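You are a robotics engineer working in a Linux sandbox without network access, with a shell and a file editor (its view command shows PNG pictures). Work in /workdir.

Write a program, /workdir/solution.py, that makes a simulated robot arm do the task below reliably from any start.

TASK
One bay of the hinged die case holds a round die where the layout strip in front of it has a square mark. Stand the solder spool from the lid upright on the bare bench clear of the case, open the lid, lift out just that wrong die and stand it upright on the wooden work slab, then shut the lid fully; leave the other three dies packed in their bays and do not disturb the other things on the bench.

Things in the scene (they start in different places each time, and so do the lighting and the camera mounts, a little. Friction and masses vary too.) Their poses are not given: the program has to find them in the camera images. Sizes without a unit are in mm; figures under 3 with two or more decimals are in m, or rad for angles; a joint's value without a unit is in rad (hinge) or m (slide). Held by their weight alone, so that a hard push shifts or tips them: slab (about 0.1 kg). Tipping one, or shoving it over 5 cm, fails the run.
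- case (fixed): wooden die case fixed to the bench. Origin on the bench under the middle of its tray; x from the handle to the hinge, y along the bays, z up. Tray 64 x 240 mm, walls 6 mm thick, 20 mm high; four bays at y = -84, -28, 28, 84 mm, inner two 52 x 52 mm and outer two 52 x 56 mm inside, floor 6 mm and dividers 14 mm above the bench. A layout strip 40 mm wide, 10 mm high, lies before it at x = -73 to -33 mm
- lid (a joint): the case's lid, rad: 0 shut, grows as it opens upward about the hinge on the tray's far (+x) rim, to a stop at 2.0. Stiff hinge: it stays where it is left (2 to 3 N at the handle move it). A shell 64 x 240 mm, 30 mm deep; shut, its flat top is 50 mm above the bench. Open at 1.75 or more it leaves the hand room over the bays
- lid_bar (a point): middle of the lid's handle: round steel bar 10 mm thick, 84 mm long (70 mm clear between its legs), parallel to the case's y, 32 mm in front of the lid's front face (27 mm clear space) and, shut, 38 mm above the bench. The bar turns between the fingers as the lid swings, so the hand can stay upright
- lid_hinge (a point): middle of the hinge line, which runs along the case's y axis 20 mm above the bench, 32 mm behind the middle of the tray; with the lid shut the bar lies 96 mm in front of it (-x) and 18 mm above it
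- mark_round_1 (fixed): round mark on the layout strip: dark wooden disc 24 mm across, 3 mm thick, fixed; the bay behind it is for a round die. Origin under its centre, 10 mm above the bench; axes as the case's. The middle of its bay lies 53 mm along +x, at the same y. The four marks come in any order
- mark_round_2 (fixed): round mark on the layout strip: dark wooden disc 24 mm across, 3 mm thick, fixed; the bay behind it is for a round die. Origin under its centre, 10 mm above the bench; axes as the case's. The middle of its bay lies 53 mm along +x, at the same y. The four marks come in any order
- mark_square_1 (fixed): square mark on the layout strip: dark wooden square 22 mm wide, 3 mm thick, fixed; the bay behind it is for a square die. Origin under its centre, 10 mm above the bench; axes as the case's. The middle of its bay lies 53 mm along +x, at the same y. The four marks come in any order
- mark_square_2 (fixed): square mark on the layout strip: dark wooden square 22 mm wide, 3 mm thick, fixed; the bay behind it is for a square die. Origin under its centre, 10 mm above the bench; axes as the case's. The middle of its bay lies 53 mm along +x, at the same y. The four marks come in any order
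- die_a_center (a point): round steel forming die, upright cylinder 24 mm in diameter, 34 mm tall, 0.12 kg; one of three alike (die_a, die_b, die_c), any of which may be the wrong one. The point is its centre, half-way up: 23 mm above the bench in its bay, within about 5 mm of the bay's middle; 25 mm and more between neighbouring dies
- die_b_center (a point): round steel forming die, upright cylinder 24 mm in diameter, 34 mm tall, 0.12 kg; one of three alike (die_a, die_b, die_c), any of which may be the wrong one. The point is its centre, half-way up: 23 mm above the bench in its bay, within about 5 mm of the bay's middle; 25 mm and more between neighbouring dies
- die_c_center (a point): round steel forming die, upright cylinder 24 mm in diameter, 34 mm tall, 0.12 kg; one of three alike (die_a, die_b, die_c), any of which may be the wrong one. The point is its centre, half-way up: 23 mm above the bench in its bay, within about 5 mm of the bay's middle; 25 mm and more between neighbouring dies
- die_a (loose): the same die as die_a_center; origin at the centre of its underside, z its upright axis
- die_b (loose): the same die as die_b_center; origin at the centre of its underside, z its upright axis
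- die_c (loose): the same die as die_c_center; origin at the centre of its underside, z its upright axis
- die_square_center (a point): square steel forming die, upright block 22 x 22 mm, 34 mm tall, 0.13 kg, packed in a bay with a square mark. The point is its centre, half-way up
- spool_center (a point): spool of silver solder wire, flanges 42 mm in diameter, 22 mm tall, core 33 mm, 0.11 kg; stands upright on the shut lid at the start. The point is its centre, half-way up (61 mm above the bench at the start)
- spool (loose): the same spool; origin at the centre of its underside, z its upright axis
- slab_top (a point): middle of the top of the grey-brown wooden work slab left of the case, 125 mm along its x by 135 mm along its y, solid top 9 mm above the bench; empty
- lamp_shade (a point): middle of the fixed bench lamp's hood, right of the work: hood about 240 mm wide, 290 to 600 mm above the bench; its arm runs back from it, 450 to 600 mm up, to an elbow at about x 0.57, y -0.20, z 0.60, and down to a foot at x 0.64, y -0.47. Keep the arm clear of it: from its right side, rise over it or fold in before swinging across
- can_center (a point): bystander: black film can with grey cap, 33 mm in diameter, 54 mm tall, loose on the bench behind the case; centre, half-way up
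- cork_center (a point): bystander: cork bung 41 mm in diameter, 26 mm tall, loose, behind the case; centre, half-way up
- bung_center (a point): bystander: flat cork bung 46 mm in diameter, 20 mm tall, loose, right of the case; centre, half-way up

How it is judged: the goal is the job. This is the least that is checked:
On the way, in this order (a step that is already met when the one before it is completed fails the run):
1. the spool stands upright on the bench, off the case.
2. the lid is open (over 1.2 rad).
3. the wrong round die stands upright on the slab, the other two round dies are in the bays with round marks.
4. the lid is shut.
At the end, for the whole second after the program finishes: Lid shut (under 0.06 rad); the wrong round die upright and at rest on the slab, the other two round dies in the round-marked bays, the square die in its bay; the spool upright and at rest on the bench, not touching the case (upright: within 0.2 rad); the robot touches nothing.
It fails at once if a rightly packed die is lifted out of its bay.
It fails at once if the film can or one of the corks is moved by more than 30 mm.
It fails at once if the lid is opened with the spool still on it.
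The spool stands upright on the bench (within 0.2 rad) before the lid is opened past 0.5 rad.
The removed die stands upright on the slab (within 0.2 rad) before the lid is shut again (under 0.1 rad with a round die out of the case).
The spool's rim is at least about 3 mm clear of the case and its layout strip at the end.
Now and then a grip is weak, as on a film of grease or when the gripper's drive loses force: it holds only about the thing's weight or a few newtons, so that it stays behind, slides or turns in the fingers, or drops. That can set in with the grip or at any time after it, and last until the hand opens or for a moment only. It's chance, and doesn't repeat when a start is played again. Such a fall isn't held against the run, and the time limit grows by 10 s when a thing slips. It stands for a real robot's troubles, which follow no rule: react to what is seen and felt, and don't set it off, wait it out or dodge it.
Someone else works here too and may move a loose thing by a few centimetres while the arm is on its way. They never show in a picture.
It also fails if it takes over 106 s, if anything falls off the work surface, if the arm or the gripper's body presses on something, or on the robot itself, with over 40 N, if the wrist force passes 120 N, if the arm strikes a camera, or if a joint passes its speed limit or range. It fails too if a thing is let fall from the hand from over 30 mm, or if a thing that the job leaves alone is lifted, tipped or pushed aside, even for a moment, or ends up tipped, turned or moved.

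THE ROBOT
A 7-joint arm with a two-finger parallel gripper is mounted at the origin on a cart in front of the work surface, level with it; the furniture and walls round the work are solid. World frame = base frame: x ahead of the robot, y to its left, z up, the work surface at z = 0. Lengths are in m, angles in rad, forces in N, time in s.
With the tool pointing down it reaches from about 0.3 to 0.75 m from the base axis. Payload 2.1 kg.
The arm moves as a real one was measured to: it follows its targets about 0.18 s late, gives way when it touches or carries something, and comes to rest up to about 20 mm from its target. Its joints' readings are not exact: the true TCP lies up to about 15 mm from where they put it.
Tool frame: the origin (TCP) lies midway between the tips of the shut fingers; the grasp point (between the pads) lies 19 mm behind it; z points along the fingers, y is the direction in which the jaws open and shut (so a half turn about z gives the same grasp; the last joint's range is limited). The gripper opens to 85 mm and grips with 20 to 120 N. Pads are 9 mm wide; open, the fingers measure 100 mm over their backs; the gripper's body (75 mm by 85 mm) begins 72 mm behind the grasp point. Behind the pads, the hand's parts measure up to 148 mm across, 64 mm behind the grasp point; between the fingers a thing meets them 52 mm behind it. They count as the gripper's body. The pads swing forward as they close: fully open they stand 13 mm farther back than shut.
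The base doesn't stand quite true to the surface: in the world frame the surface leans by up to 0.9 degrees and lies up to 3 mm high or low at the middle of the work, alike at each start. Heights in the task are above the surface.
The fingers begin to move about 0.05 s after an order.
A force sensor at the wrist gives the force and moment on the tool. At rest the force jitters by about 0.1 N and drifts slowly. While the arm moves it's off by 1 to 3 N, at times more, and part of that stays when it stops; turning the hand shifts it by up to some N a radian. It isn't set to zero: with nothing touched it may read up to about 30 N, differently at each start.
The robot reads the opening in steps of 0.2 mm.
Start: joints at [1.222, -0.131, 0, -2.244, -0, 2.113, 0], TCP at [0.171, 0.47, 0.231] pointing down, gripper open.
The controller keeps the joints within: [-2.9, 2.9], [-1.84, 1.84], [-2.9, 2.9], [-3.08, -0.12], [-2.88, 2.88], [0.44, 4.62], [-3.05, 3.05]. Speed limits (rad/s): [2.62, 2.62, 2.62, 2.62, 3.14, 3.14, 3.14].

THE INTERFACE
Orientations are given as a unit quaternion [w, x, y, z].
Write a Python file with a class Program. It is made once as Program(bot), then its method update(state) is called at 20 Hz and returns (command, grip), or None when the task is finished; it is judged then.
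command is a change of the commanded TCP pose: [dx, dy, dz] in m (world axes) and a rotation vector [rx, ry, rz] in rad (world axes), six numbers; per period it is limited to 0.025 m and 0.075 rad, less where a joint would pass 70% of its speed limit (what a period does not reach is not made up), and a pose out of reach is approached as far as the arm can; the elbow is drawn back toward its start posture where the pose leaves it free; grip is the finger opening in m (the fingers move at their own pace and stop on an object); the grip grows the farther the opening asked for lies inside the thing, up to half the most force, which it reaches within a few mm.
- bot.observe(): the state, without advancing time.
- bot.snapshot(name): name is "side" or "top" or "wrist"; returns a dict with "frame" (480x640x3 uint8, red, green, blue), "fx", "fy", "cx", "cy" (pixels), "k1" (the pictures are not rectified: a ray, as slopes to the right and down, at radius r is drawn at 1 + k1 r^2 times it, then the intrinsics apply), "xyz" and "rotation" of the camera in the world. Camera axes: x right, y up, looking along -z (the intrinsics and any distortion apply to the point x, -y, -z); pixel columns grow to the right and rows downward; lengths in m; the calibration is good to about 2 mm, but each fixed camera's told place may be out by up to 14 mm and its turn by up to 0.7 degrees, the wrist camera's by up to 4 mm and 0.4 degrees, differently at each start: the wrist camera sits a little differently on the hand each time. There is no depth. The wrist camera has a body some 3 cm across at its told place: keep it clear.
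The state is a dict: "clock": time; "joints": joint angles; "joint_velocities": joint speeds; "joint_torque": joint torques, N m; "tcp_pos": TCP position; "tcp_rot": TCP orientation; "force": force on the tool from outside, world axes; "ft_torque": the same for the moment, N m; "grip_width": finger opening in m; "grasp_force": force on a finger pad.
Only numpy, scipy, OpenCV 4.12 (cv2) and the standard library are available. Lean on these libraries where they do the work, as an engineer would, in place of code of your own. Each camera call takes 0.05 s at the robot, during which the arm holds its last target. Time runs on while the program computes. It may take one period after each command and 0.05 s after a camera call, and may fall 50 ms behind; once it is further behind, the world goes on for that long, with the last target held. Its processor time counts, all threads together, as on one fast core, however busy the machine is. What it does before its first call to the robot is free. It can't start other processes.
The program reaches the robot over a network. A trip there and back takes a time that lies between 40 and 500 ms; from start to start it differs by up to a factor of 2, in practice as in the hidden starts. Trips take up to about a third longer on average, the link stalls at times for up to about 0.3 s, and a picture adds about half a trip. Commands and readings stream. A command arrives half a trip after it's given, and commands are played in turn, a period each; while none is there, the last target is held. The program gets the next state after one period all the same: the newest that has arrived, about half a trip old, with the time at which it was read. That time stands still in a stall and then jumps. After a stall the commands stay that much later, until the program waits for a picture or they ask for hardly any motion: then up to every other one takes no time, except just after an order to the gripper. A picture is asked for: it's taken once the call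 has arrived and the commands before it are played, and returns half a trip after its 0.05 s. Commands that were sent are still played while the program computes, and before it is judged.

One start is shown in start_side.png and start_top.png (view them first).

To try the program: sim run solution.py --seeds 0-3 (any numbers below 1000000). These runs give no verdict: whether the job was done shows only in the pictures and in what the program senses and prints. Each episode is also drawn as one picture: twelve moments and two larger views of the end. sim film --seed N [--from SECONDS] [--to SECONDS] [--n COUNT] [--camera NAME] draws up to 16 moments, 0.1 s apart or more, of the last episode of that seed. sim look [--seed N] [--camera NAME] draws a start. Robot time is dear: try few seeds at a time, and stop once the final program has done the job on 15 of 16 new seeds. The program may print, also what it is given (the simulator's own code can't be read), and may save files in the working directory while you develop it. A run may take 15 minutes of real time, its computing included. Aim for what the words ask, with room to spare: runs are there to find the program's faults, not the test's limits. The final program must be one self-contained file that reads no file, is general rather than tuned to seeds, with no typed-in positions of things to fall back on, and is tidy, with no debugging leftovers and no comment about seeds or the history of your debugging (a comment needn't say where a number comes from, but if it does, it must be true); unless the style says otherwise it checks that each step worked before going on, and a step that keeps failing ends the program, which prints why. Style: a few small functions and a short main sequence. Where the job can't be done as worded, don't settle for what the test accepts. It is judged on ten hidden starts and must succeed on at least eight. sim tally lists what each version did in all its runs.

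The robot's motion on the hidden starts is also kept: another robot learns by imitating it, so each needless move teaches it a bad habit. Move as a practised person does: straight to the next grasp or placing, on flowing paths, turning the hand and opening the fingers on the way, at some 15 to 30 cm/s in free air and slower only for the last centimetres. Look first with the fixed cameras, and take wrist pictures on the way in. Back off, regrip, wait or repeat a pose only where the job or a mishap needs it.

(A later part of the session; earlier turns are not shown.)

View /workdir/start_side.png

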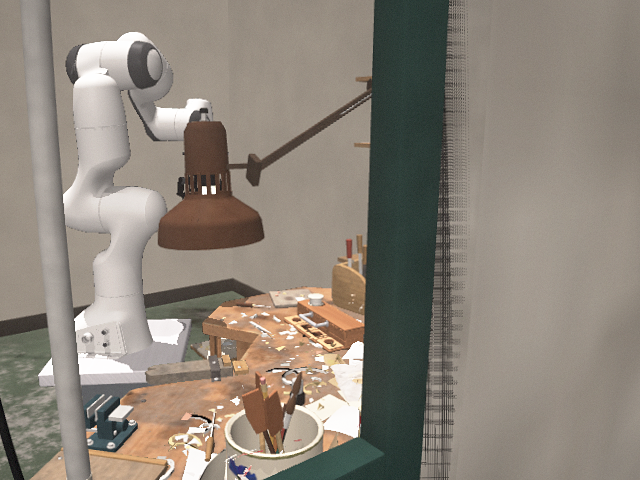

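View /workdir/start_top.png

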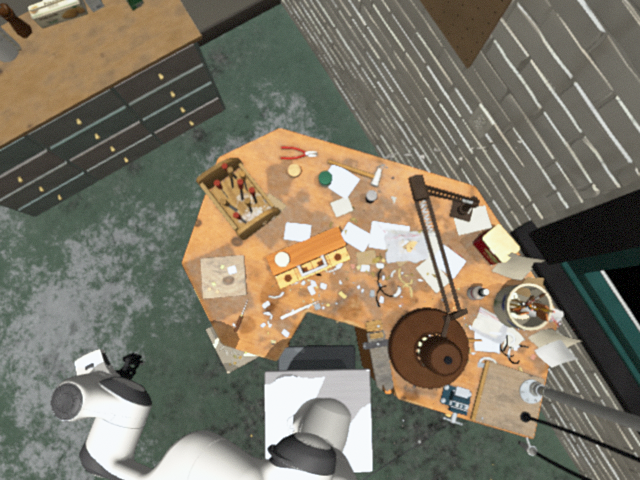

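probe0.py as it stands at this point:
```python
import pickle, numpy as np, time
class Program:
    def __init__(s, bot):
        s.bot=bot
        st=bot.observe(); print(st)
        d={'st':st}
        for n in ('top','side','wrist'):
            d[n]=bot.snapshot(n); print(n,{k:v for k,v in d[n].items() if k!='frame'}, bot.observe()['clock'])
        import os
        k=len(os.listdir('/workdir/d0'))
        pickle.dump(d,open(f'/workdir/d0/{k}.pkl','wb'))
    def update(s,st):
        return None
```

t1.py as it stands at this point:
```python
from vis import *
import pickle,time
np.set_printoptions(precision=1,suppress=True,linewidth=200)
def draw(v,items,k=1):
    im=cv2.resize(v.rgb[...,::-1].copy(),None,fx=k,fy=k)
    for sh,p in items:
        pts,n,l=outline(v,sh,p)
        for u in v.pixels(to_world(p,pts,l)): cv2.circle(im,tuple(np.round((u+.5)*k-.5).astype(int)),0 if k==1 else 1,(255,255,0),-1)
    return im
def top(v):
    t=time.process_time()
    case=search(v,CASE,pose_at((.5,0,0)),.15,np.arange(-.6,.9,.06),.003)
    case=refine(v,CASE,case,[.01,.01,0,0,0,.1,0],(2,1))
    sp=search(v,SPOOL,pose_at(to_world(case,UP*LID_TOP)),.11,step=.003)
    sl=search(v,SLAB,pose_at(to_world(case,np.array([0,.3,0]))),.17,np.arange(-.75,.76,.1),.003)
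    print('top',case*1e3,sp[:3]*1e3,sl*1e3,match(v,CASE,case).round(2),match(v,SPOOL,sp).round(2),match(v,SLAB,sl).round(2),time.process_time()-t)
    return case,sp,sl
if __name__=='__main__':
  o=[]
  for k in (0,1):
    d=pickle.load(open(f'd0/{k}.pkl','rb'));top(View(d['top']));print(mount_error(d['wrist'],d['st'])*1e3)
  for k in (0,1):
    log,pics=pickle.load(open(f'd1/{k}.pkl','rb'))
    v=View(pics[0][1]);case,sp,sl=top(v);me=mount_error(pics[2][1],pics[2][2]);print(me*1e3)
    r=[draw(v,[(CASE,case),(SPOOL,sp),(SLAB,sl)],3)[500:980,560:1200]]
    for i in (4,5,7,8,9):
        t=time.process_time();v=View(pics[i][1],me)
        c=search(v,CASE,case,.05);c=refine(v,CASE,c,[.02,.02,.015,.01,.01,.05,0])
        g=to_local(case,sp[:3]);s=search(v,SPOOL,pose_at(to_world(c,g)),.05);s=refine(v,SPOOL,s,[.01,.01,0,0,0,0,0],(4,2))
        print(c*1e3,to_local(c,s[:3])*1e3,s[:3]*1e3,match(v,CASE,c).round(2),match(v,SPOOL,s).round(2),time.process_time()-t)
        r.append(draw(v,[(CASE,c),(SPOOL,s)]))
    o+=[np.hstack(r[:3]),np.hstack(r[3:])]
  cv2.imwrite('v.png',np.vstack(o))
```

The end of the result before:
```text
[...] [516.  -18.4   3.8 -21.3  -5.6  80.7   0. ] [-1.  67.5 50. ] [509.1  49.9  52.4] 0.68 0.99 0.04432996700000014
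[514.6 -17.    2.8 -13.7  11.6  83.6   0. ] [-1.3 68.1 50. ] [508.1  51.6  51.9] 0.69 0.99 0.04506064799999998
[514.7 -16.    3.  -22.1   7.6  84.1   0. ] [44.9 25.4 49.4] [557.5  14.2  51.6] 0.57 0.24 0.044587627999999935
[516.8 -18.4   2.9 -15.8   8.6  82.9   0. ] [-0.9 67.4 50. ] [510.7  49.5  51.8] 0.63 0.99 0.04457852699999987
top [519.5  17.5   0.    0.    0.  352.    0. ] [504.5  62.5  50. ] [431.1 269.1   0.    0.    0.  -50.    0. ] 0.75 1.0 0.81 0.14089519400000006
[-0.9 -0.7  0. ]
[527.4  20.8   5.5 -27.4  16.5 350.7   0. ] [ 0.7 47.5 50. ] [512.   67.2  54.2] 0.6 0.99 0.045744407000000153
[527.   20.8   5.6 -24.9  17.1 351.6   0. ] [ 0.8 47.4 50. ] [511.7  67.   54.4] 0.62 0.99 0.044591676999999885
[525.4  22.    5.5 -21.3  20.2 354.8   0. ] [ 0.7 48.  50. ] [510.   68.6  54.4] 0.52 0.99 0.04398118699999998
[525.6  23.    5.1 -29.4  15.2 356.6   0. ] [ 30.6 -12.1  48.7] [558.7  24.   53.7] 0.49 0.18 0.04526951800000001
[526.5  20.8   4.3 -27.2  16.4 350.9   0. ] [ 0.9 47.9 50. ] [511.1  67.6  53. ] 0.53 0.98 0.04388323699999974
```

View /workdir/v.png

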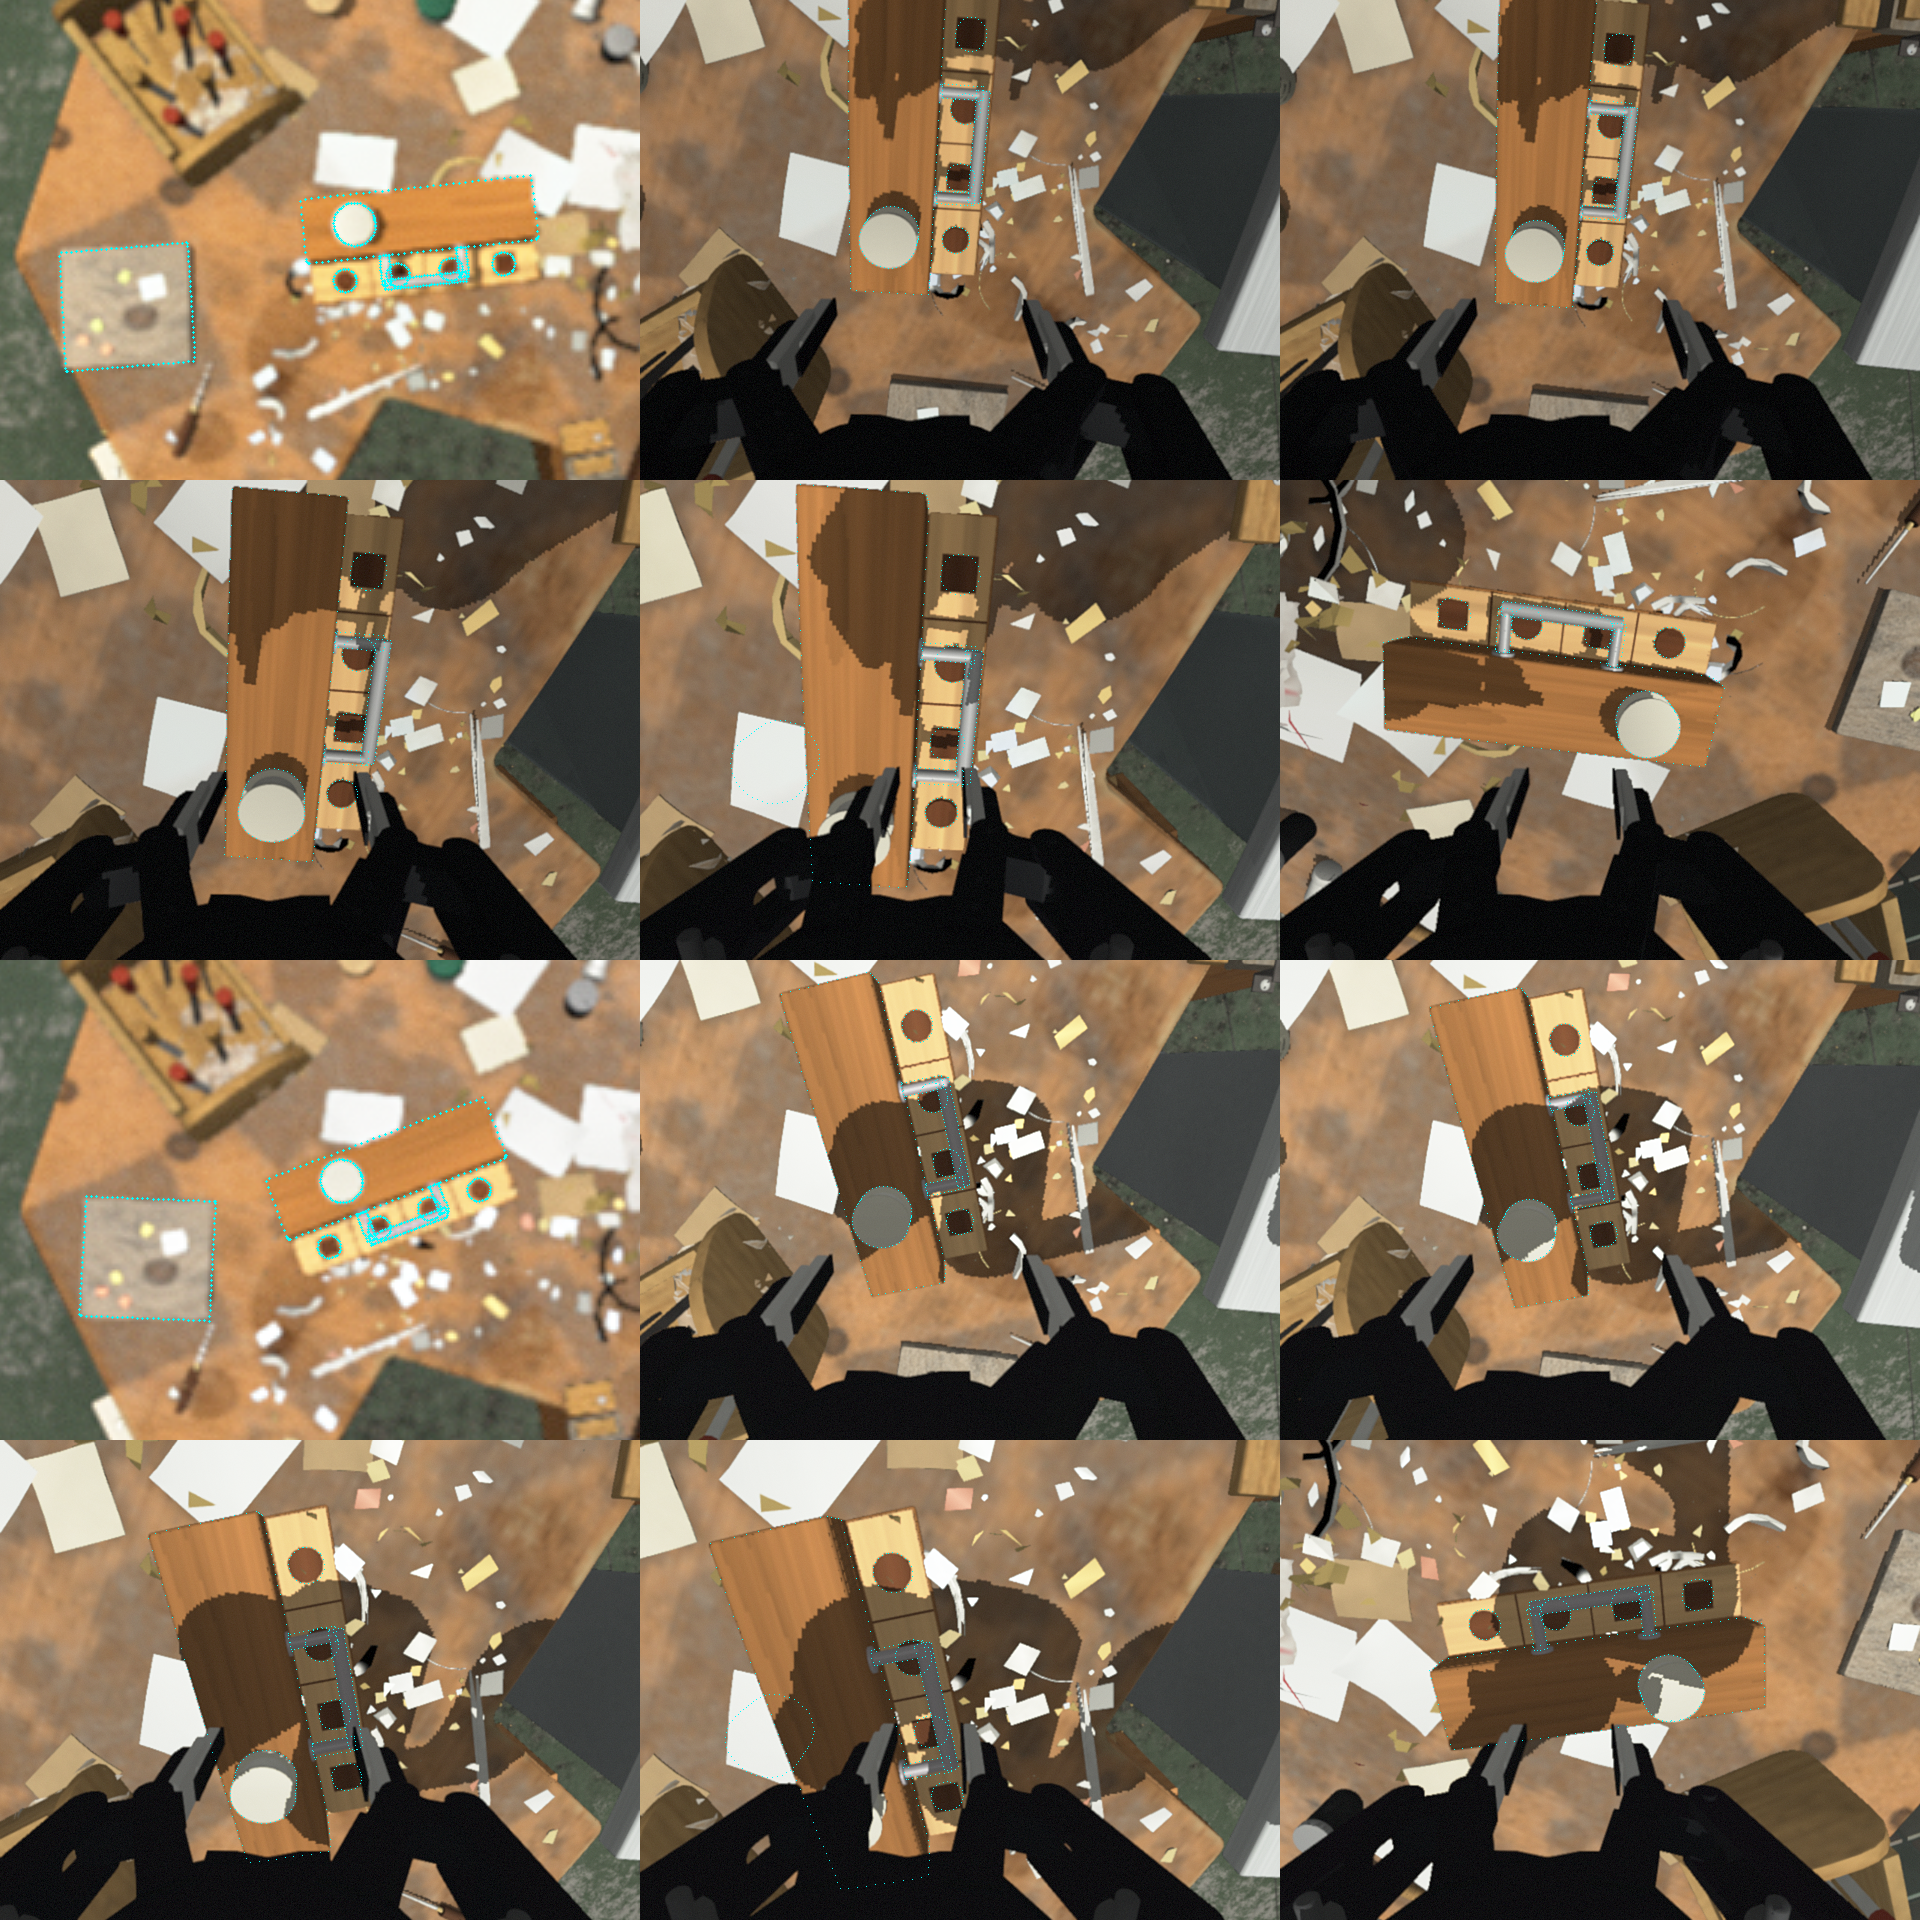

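```bash
cd /workdir; cat > mot.py <<'E'


def find_case(view, guess, reach=0.):
    """The case's pose and lid angle in a wrist picture."""
    if reach:
        guess = search(view, CASE, guess, reach)
    case = refine(view, CASE, guess, (.02, .02, .015, .005, .005, .05, .1))
    if match(view, CASE, case) < .2:
        raise Failure("the case is not to be seen")
    return case


def bare_spot(view, case, slab):
    """The patch of bench between case and slab that has the most room for the spool."""
    step = .003
    grid, red = view.plan((to_world(case, np.array([MARK_X, .18, 0])) + slab[:3]) / 2 - (0, .03, 0), .09, step)
    litter = np.abs(red - cv2.medianBlur(red, 5)) > .06
    litter |= ~(red > .15)
    room = cv2.distanceTransform((~litter).astype(np.uint8), cv2.DIST_L2, 5) * step
    flat = grid.reshape(-1, 3)
    gaps = np.minimum(gap_to_case(case, flat), gap_to_slab(slab, flat)).reshape(red.shape)
    off = np.linalg.norm(grid - grid.mean(axis=(0, 1)), axis=2)
    score = np.minimum(gaps, .05) + np.minimum(room, .027) - .1 * off - (off > .05)
    return flat[score.argmax()]


def gap_to_case(case, points):
    return np.linalg.norm(np.maximum(np.abs(to_local(case, points)[..., :2] + (.0205, 0)) - (.0525, .12), 0), axis=-1)


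def gap_to_slab(slab, points):
    return np.linalg.norm(np.maximum(np.abs(to_local(slab, points)[..., :2]) - .0675, 0), axis=-1)


def find_die(view, case, y, shape=ROUND_DIE, turns=(0,)):
    die = search(view, shape, pose_at(to_world(case, np.array([0, y, BAY_FLOOR])), case[5]), .014, turns, .001)
    return refine(view, shape, die, (.005, .005, 0, 0, 0, .1 * (len(turns) > 1), 0), (3, 2))


def wrong_bay(view, case):
    """The y of the bay that has a square mark and a round die."""
    squareness = [match(view, mark(y, True), case) - match(view, mark(y, False), case) for y in BAYS]
    bays = np.array(BAYS)[np.argsort(squareness)[2:]]
    roundness = [match(view, ROUND_DIE, find_die(view, case, y))
                 - match(view, SQUARE_DIE, find_die(view, case, y, SQUARE_DIE, (-.3, 0, .3))) for y in bays]
    print('marks', np.round(squareness, 2), bays, np.round(roundness, 2))
    return bays[np.argmax(roundness)]


# ---------------------------------------------------------------- moving
PERIOD, CRUISE, ACCELERATION, TURN_RATE = .05, .28, .7, 1.3
SLACK = np.array([.004, .0015, .0015])  # joint friction's dead band: outward, sideways, up


class Failure(Exception):
    pass


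def pointing_down(yaw):
    return Rot.from_euler("xz", [np.pi, yaw])


class Arm:
    """Follows paths with the tool down. Its moves are generators of (command, grip)."""

    def __init__(self, bot):
        self.bot, self.state = bot, bot.observe()
        self.aim = self.sent = self.state["tcp_pos"]
        self.sent_turn = rotation(self.state["tcp_rot"])
        self.yaw = self.sent_turn.as_euler("xyz")[2]
        self.grip = .085
        self.slack, self.trim = np.zeros(3), np.zeros(3)
        self.trail = deque([self.aim] * 7, maxlen=7)
        self.mount_error = mount_error(bot.snapshot("wrist"), self.state)

    @property
    def tcp(self):
        return self.state["tcp_pos"]

    def look(self):
        return View(self.bot.snapshot("wrist"), self.mount_error)

    def step(self, aim, yaw, free=True):
        """One period. Takes up friction's slack and, in free air, trims out the error off the path."""
        outward = Rot.from_euler("z", np.arctan2(aim[1], aim[0]))
        self.slack = np.clip(self.slack + outward.apply(aim - self.aim, inverse=True), -SLACK, SLACK)
        self.trail.append(self.trail[-1] + .4 * (aim - self.trail[-1]))
        if free:
            start, span = np.array(self.trail)[:-2], np.diff(self.trail, axis=0)[:-1]
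            share = np.clip(((self.tcp - start) * span).sum(1) / ((span ** 2).sum(1) + 1e-12), 0, 1)
            error = min(start + span * share[:, None] - self.tcp, key=np.linalg.norm)
            self.trim = np.clip(self.trim + .11 * np.clip(error, -.005, .005), -.02, .02)
        self.aim, self.yaw = aim, yaw
        move = aim + outward.apply(self.slack) + self.trim - self.sent
        move *= min(1, .022 / (np.linalg.norm(move) + 1e-9))
        turn = (pointing_down(yaw) * self.sent_turn.inv()).as_rotvec()
        turn *= min(1, .072 / (np.linalg.norm(turn) + 1e-9))
        self.sent, self.sent_turn = self.sent + move, Rot.from_rotvec(turn) * self.sent_turn
        yield np.r_[move, turn], self.grip

    def hold(self, seconds, until=lambda: False, free=False):
        for _ in range(round(seconds / PERIOD)):
            if until():
                return
            yield from self.step(self.aim, self.yaw, free)

    def glide(self, corners, yaw=None, speed=CRUISE, landing=None, free=True, until=lambda: False):
        """Flow through rounded corners, turning on the way; `landing` is the speed of the last 15 mm."""
        corners = np.vstack([self.aim, corners])
        run = np.r_[0, np.cumsum(np.linalg.norm(np.diff(corners, axis=0), axis=1) + 1e-6)]
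        length, first_yaw = run[-1], self.yaw
        along = np.linspace(0, length, int(length / .001) + 2)
        path = np.column_stack([np.interp(along, run, c) for c in corners.T])
        if len(corners) < 8:
            path = np.pad(path, ((20, 20), (0, 0)), "reflect", reflect_type="odd")
            path = uniform_filter1d(path, 41, axis=0)[20:-20]
        turn = 0 if yaw is None else yaw - first_yaw
        speed = min(speed, TURN_RATE * length / (abs(turn) + 1e-9))
        done, pace = 0, .02
        while done < length and not until():
            left = length - done
            brake = np.sqrt(landing ** 2 + 2 * ACCELERATION * max(left - .015, 0)) if landing else np.sqrt(2 * ACCELERATION * left)
            pace = min(pace + ACCELERATION * PERIOD, speed, brake)
            done = min(done + pace * PERIOD, length)
            aim = np.array([np.interp(done, along, c) for c in path.T])
            yield from self.step(aim, first_yaw + turn * done / length, free)

    def grasp(self, point, yaw, width, squeeze, over=.035):
        """Come down on a point and close the fingers; says whether they hold a thing that wide."""
        yield from self.glide([point + UP * over, point], yaw, speed=.15, landing=.06)
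        yield from self.hold(1.2, lambda: np.abs(self.tcp - point).max() < .003, free=True)
        self.grip = width - squeeze
        yield from self.hold(1, lambda: self.state["grasp_force"] > 10)
        yield from self.hold(.1)
        print('grasp', self.state['clock'], (self.tcp - point) * 1e3, self.state['grip_width'], self.state['grasp_force'])
        return self.holds(width)

    def holds(self, width):
        return abs(self.state["grip_width"] - width) < .002

    def release(self, opening):
        self.grip = opening
        yield from self.hold(.15)

    def set_down(self, point):
        """Lower what is held until the surface near `point` bears it; says whether it did."""
        heights, rest = deque(maxlen=3), self.state["force"][2]

        def borne():
            heights.append(self.tcp[2])
            return self.state["force"][2] - rest > 2.5 and len(heights) == 3 and heights[0] - heights[2] < .0015

        yield from self.glide([point - UP * .02], speed=.04, free=False, until=borne)
        print('down', self.state['clock'], (self.tcp - point) * 1e3, (self.aim - point) * 1e3, self.state['force'][2] - rest)
        yield from self.step(np.r_[self.aim[:2], self.tcp[2] - .002], self.yaw, False)


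# ---------------------------------------------------------------- the job
def job(bot):
    top = View(bot.snapshot("top"))
    arm = bot.arm = Arm(bot)
    seen = search(top, CASE, pose_at((.5, 0, 0)), .15, np.arange(-.6, .9, .06), .003)
    seen = refine(top, CASE, seen, (.01, .01, 0, 0, 0, .1, 0), (2, 1))
    spool = search(top, SPOOL, pose_at(to_world(seen, UP * LID_TOP)), .11, step=.003)
    slab = search(top, SLAB, pose_at(to_world(seen, np.array([0, .3, 0]))), .17, np.arange(-.75, .76, .1), .003)
    spot = to_local(seen, bare_spot(top, seen, slab))
    print('spot', spot, gap_to_case(seen, to_world(seen, spot)), gap_to_slab(slab, to_world(seen, spot)))
    slab_local = to_local(seen, slab[:3])
    arm.grip = .07
    yield from arm.glide([spool[:3] + (-.02, .10, .12), spool[:3] + UP * .085], seen[5] + np.pi / 2)
    view = arm.look()
    case = find_case(view, seen, .05)
    spool = search(view, SPOOL, pose_at(to_world(case, to_local(seen, spool[:3]))), .05)
    spool = refine(view, SPOOL, spool, (.01, .01, 0, 0, 0, 0, 0), (4, 2))
    print(case, to_local(case, spool[:3]), match(view, SPOOL, spool))
    across = case[5] + np.pi / 2
    ok = yield from arm.grasp(spool[:3] + UP * .002, across, .042, .008, .045)
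    bot.snapshot('top')
    goal = to_world(case, spot) + UP * .002
    high = arm.aim[2] + .025
    yield from arm.glide([np.r_[arm.aim[:2], high], np.r_[goal[:2], high], goal + UP * .015], landing=.06)
    yield from arm.set_down(goal)
    yield from arm.release(.06)
    arm.look()
    for target in (1.97, -.1):
        bar = to_world(case, BAR, True)
        if target > 0:
            yield from arm.glide([arm.aim + UP * .045])
        arm.grip = .03 if target > 0 else arm.grip
        yield from arm.glide([np.r_[arm.aim[:2], .08 if target > 0 else .12], bar + UP * .04], across)
        arm.grip = .03
        view = arm.look()
        case = find_case(view, case)
        print(case, match(view, CASE, case))
        ok = yield from arm.grasp(to_world(case, BAR, True) - UP * .015, across, .010, .003)
        arc = [to_world(np.r_[case[:6], a], BAR, True) - UP * .015 for a in np.linspace(case[6], target, 40)]
        yield from arm.glide(arc, speed=.16, landing=.06, free=False)
        yield from arm.hold(.2)
        print('swung', arm.tcp - arc[-1], arm.state['force'], arm.state['grip_width'])
        yield from arm.release(.03)
        view = arm.look()
        case = find_case(view, np.r_[case[:6], np.clip(target, 0, 1.92)])
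        print(case, match(view, CASE, case))
        if target < 0:
            break
        y = wrong_bay(view, case)
        hover = to_world(case, np.array([0, y, .085]))
        yield from arm.glide([arm.aim + UP * .05, np.r_[hover[:2], arm.aim[2] + .05], hover], case[5])
        arm.grip = .042
        view = arm.look()
        case = find_case(view, case)
        die = find_die(view, case, y)
        print(case, to_local(case, die[:3]), match(view, CASE, case), match(view, ROUND_DIE, die))
        if match(view, ROUND_DIE, die) < .4: return
        ok = yield from arm.grasp(die[:3] + UP * .013, case[5], .024, .008, .045)
        goal = to_world(case, slab_local) + UP * (SLAB_TOP + .013)
        high = arm.aim[2] + .06
        yield from arm.glide([np.r_[arm.aim[:2], high], np.r_[goal[:2], high]])
        view = arm.look()
        slab = search(view, SLAB, pose_at(to_world(case, slab_local), slab[5]), .05, np.arange(-.3, .31, .1), .003)
        slab = refine(view, SLAB, slab, (.02, .02, .01, 0, 0, .1, 0))
        print('slab', slab, goal, match(view, SLAB, slab))
        goal = slab[:3] + UP * (SLAB_TOP + .013)
        yield from arm.glide([goal + UP * .035, goal + UP * .015], landing=.06)
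        yield from arm.set_down(goal)
        yield from arm.release(.045)
        arm.look()
    yield from arm.glide([arm.aim + UP * .07])


class Program:
    def __init__(self, bot):
        self.bot = bot
        self.steps = job(bot)

    def update(self, state):
        if hasattr(self.bot, 'arm'): self.bot.arm.state = state
        try:
            return next(self.steps, None)
        except Failure as why:
            print("Stopped:", why)
E
cat > wrap.py <<'E'


import pickle as _pk, os as _os, traceback as _tb
np.set_printoptions(precision=4, suppress=True, linewidth=200)
_Inner = Program
class _Bot:
    def __init__(s, bot): s.b = bot; s.pics = []; s.log = []
    def observe(s): return s.b.observe()
    def snapshot(s, n):
        c = s.b.snapshot(n); s.pics.append((n, c, s.b.observe(), len(s.log))); return c
class Program:
    def __init__(s, bot):
        s.bot = _Bot(bot); s.p = _Inner(s.bot)
    def update(s, st):
        try: r = s.p.update(st)
        except Exception: print(_tb.format_exc()); r = None
        a = getattr(s.bot, 'arm', None) or getattr(s.p, 'arm', None)
        s.bot.log.append((st, a.aim.copy(), a.trim.copy(), a.grip, a.yaw))
        if r is None or len(s.bot.log) % 1500 == 0:
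            name = '/workdir/logs/%08x.pkl' % int(abs(s.bot.pics[0][1]['xyz'].sum()) * 1e8)
            _pk.dump((s.bot.log, s.bot.pics), open(name, 'wb')); print('log', name, 't', st['clock'])
        return r
E
mkdir -p logs; (echo "from collections import deque
from scipy.ndimage import uniform_filter1d"; cat vis.py mot.py) > v1.py; cat v1.py wrap.py > dev.py
python3 -c "
from v1 import *
import t1,pickle
S=[pickle.load(open(f'd0/{k}.pkl','rb'))['top'] for k in (0,1)]+[pickle.load(open(f'd1/{k}.pkl','rb'))[1][0][1] for k in (0,1)]
o=[]
for c in S:
  v=View(c);case,sp,sl=t1.top(v);p=bare_spot(v,case,sl);print(p,gap_to_case(case,p),gap_to_slab(sl,p))
  o.append(t1.draw(v,[(SPOOL,pose_at(p))],4)[780:1300,740:1240])
cv2.imwrite('v.png',np.hstack(o))
"
```

View /workdir/v.png

```text
top [528.5 -11.8   0.    0.    0.   48.    0. ] [525.5   0.2  50. ] [433.1 290.9   0.    0.    0.  -50.    0. ] 0.79 1.0 0.68 0.15067191800000002
[0.5 0.2 0. ] 0.06650647562094636 0.05120735578581516
top [506.8  51.1   0.    0.    0.  382.    0. ] [491.8  69.1  50. ] [407.  320.4   0.    0.    0.   50.    0. ] 0.77 1.0 0.57 0.1484678370000001
[0.4 0.2 0. ] 0.06069603708879892 0.04999526730327648
top [520.9  -6.2   0.    0.    0.   75.    0. ] [514.9  59.8  50. ] [441.4 305.    0.    0.    0.   50.    0. ] 0.8 1.0 0.68 0.14814305699999997
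[0.4 0.2 0. ] 0.07726189595898778 0.051496771470568456
top [519.5  17.5   0.    0.    0.  352.    0. ] [504.5  62.5  50. ] [431.1 269.1   0.    0.    0.  -50.    0. ] 0.75 1.0 0.81 0.145226906
[0.4 0.2 0. ] 0.04965736848004329 0.05059585077010921
```

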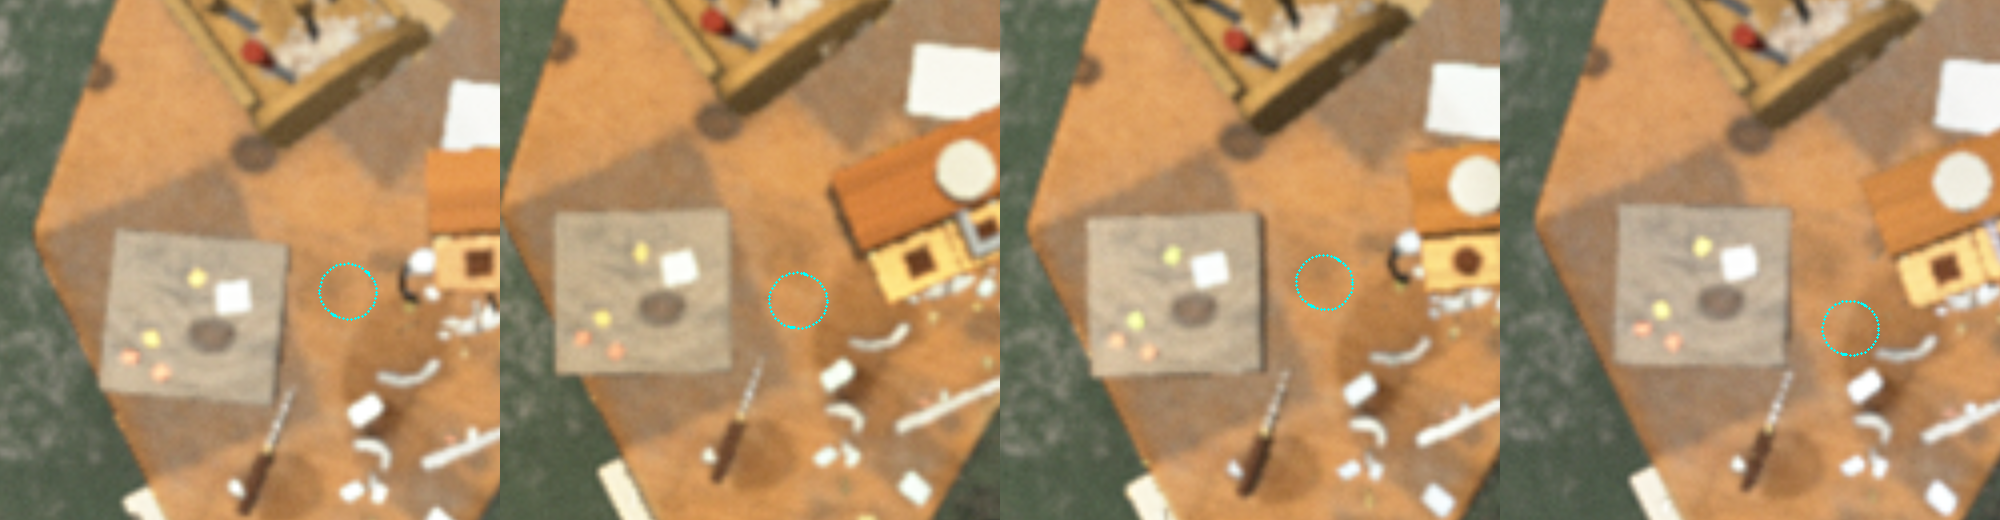

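```bash
cd /workdir; sim run dev.py --seeds 4; cat > sheet.py <<'E'
import sys,pickle,cv2,numpy as np,glob,os
f=sys.argv[1] if len(sys.argv)>1 else max(glob.glob('logs/*'),key=os.path.getmtime)
log,pics=pickle.load(open(f,'rb'))
w=[cv2.putText(c['frame'][...,::-1].copy(),'%d %.1f'%(i,st['clock']),(5,470),0,.8,(0,255,255),2) for i,(n,c,st,_) in enumerate(pics) if i>1]
k=3 if len(w)<=12 else 4
w+=[w[0]*0]*(-len(w)%k)
im=np.vstack([np.hstack(w[i:i+k]) for i in range(0,len(w),k)])
cv2.imwrite('v.png',cv2.resize(im,None,fx=3/k,fy=3/k,interpolation=cv2.INTER_AREA))
E
python3 sheet.py
```

View /workdir/v.png

```text
seed 4: ran (16.67 s, 0.34 s of it while the program computed)
  peaks (forces smoothed over 0.04 s; joint_speed as a share of its limit): {'wrist_N': 14.41, 'joint_speed': 0.46}
  printed:
    spot [-0.0419  0.1945  0.    ] 0.07454105097620597 0.05136342932329396
    [ 0.5388 -0.0101  0.0031 -0.0229  0.0045  0.3398 -0.0061] [-0.0061  0.0334  0.05  ] 0.9913151
    grasp 4.8667 [8.5646 2.4527 1.4336] 0.03816 60.47106465121033
    down 7.2833 [-12.8576  -9.1288   4.1615] [ -0.       0.     -12.9992] 13.836221509960799
    [ 0.5371 -0.0084  0.002  -0.0287  0.0073  0.3438  0.0015] 0.48532355
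    grasp 11.5917 [ 0.1998 -0.5337 -2.2111] 0.007790999999999999 34.65102061629295
    swung [-0.0071 -0.008   0.0134] [-6.4997 -3.3607  2.6613] 0.007632
    [ 0.5369 -0.0119  0.0023 -0.027  -0.023   0.3392  1.9896] 0.4487843
    marks [ 0.23 -0.27 -0.22  0.12] [ 0.084 -0.084] [ 0.13 -0.07]
    [ 0.5387 -0.0134 -0.0096 -0.0692  0.2452  0.3055  1.5926] [-0.0048  0.0729  0.004 ] 0.33428523 0.38764974
    log /workdir/logs/0b4c25be.pkl t 15.0667
seed 4 drawn, picture: /workdir/pics/film_5_4.png
1 run
```

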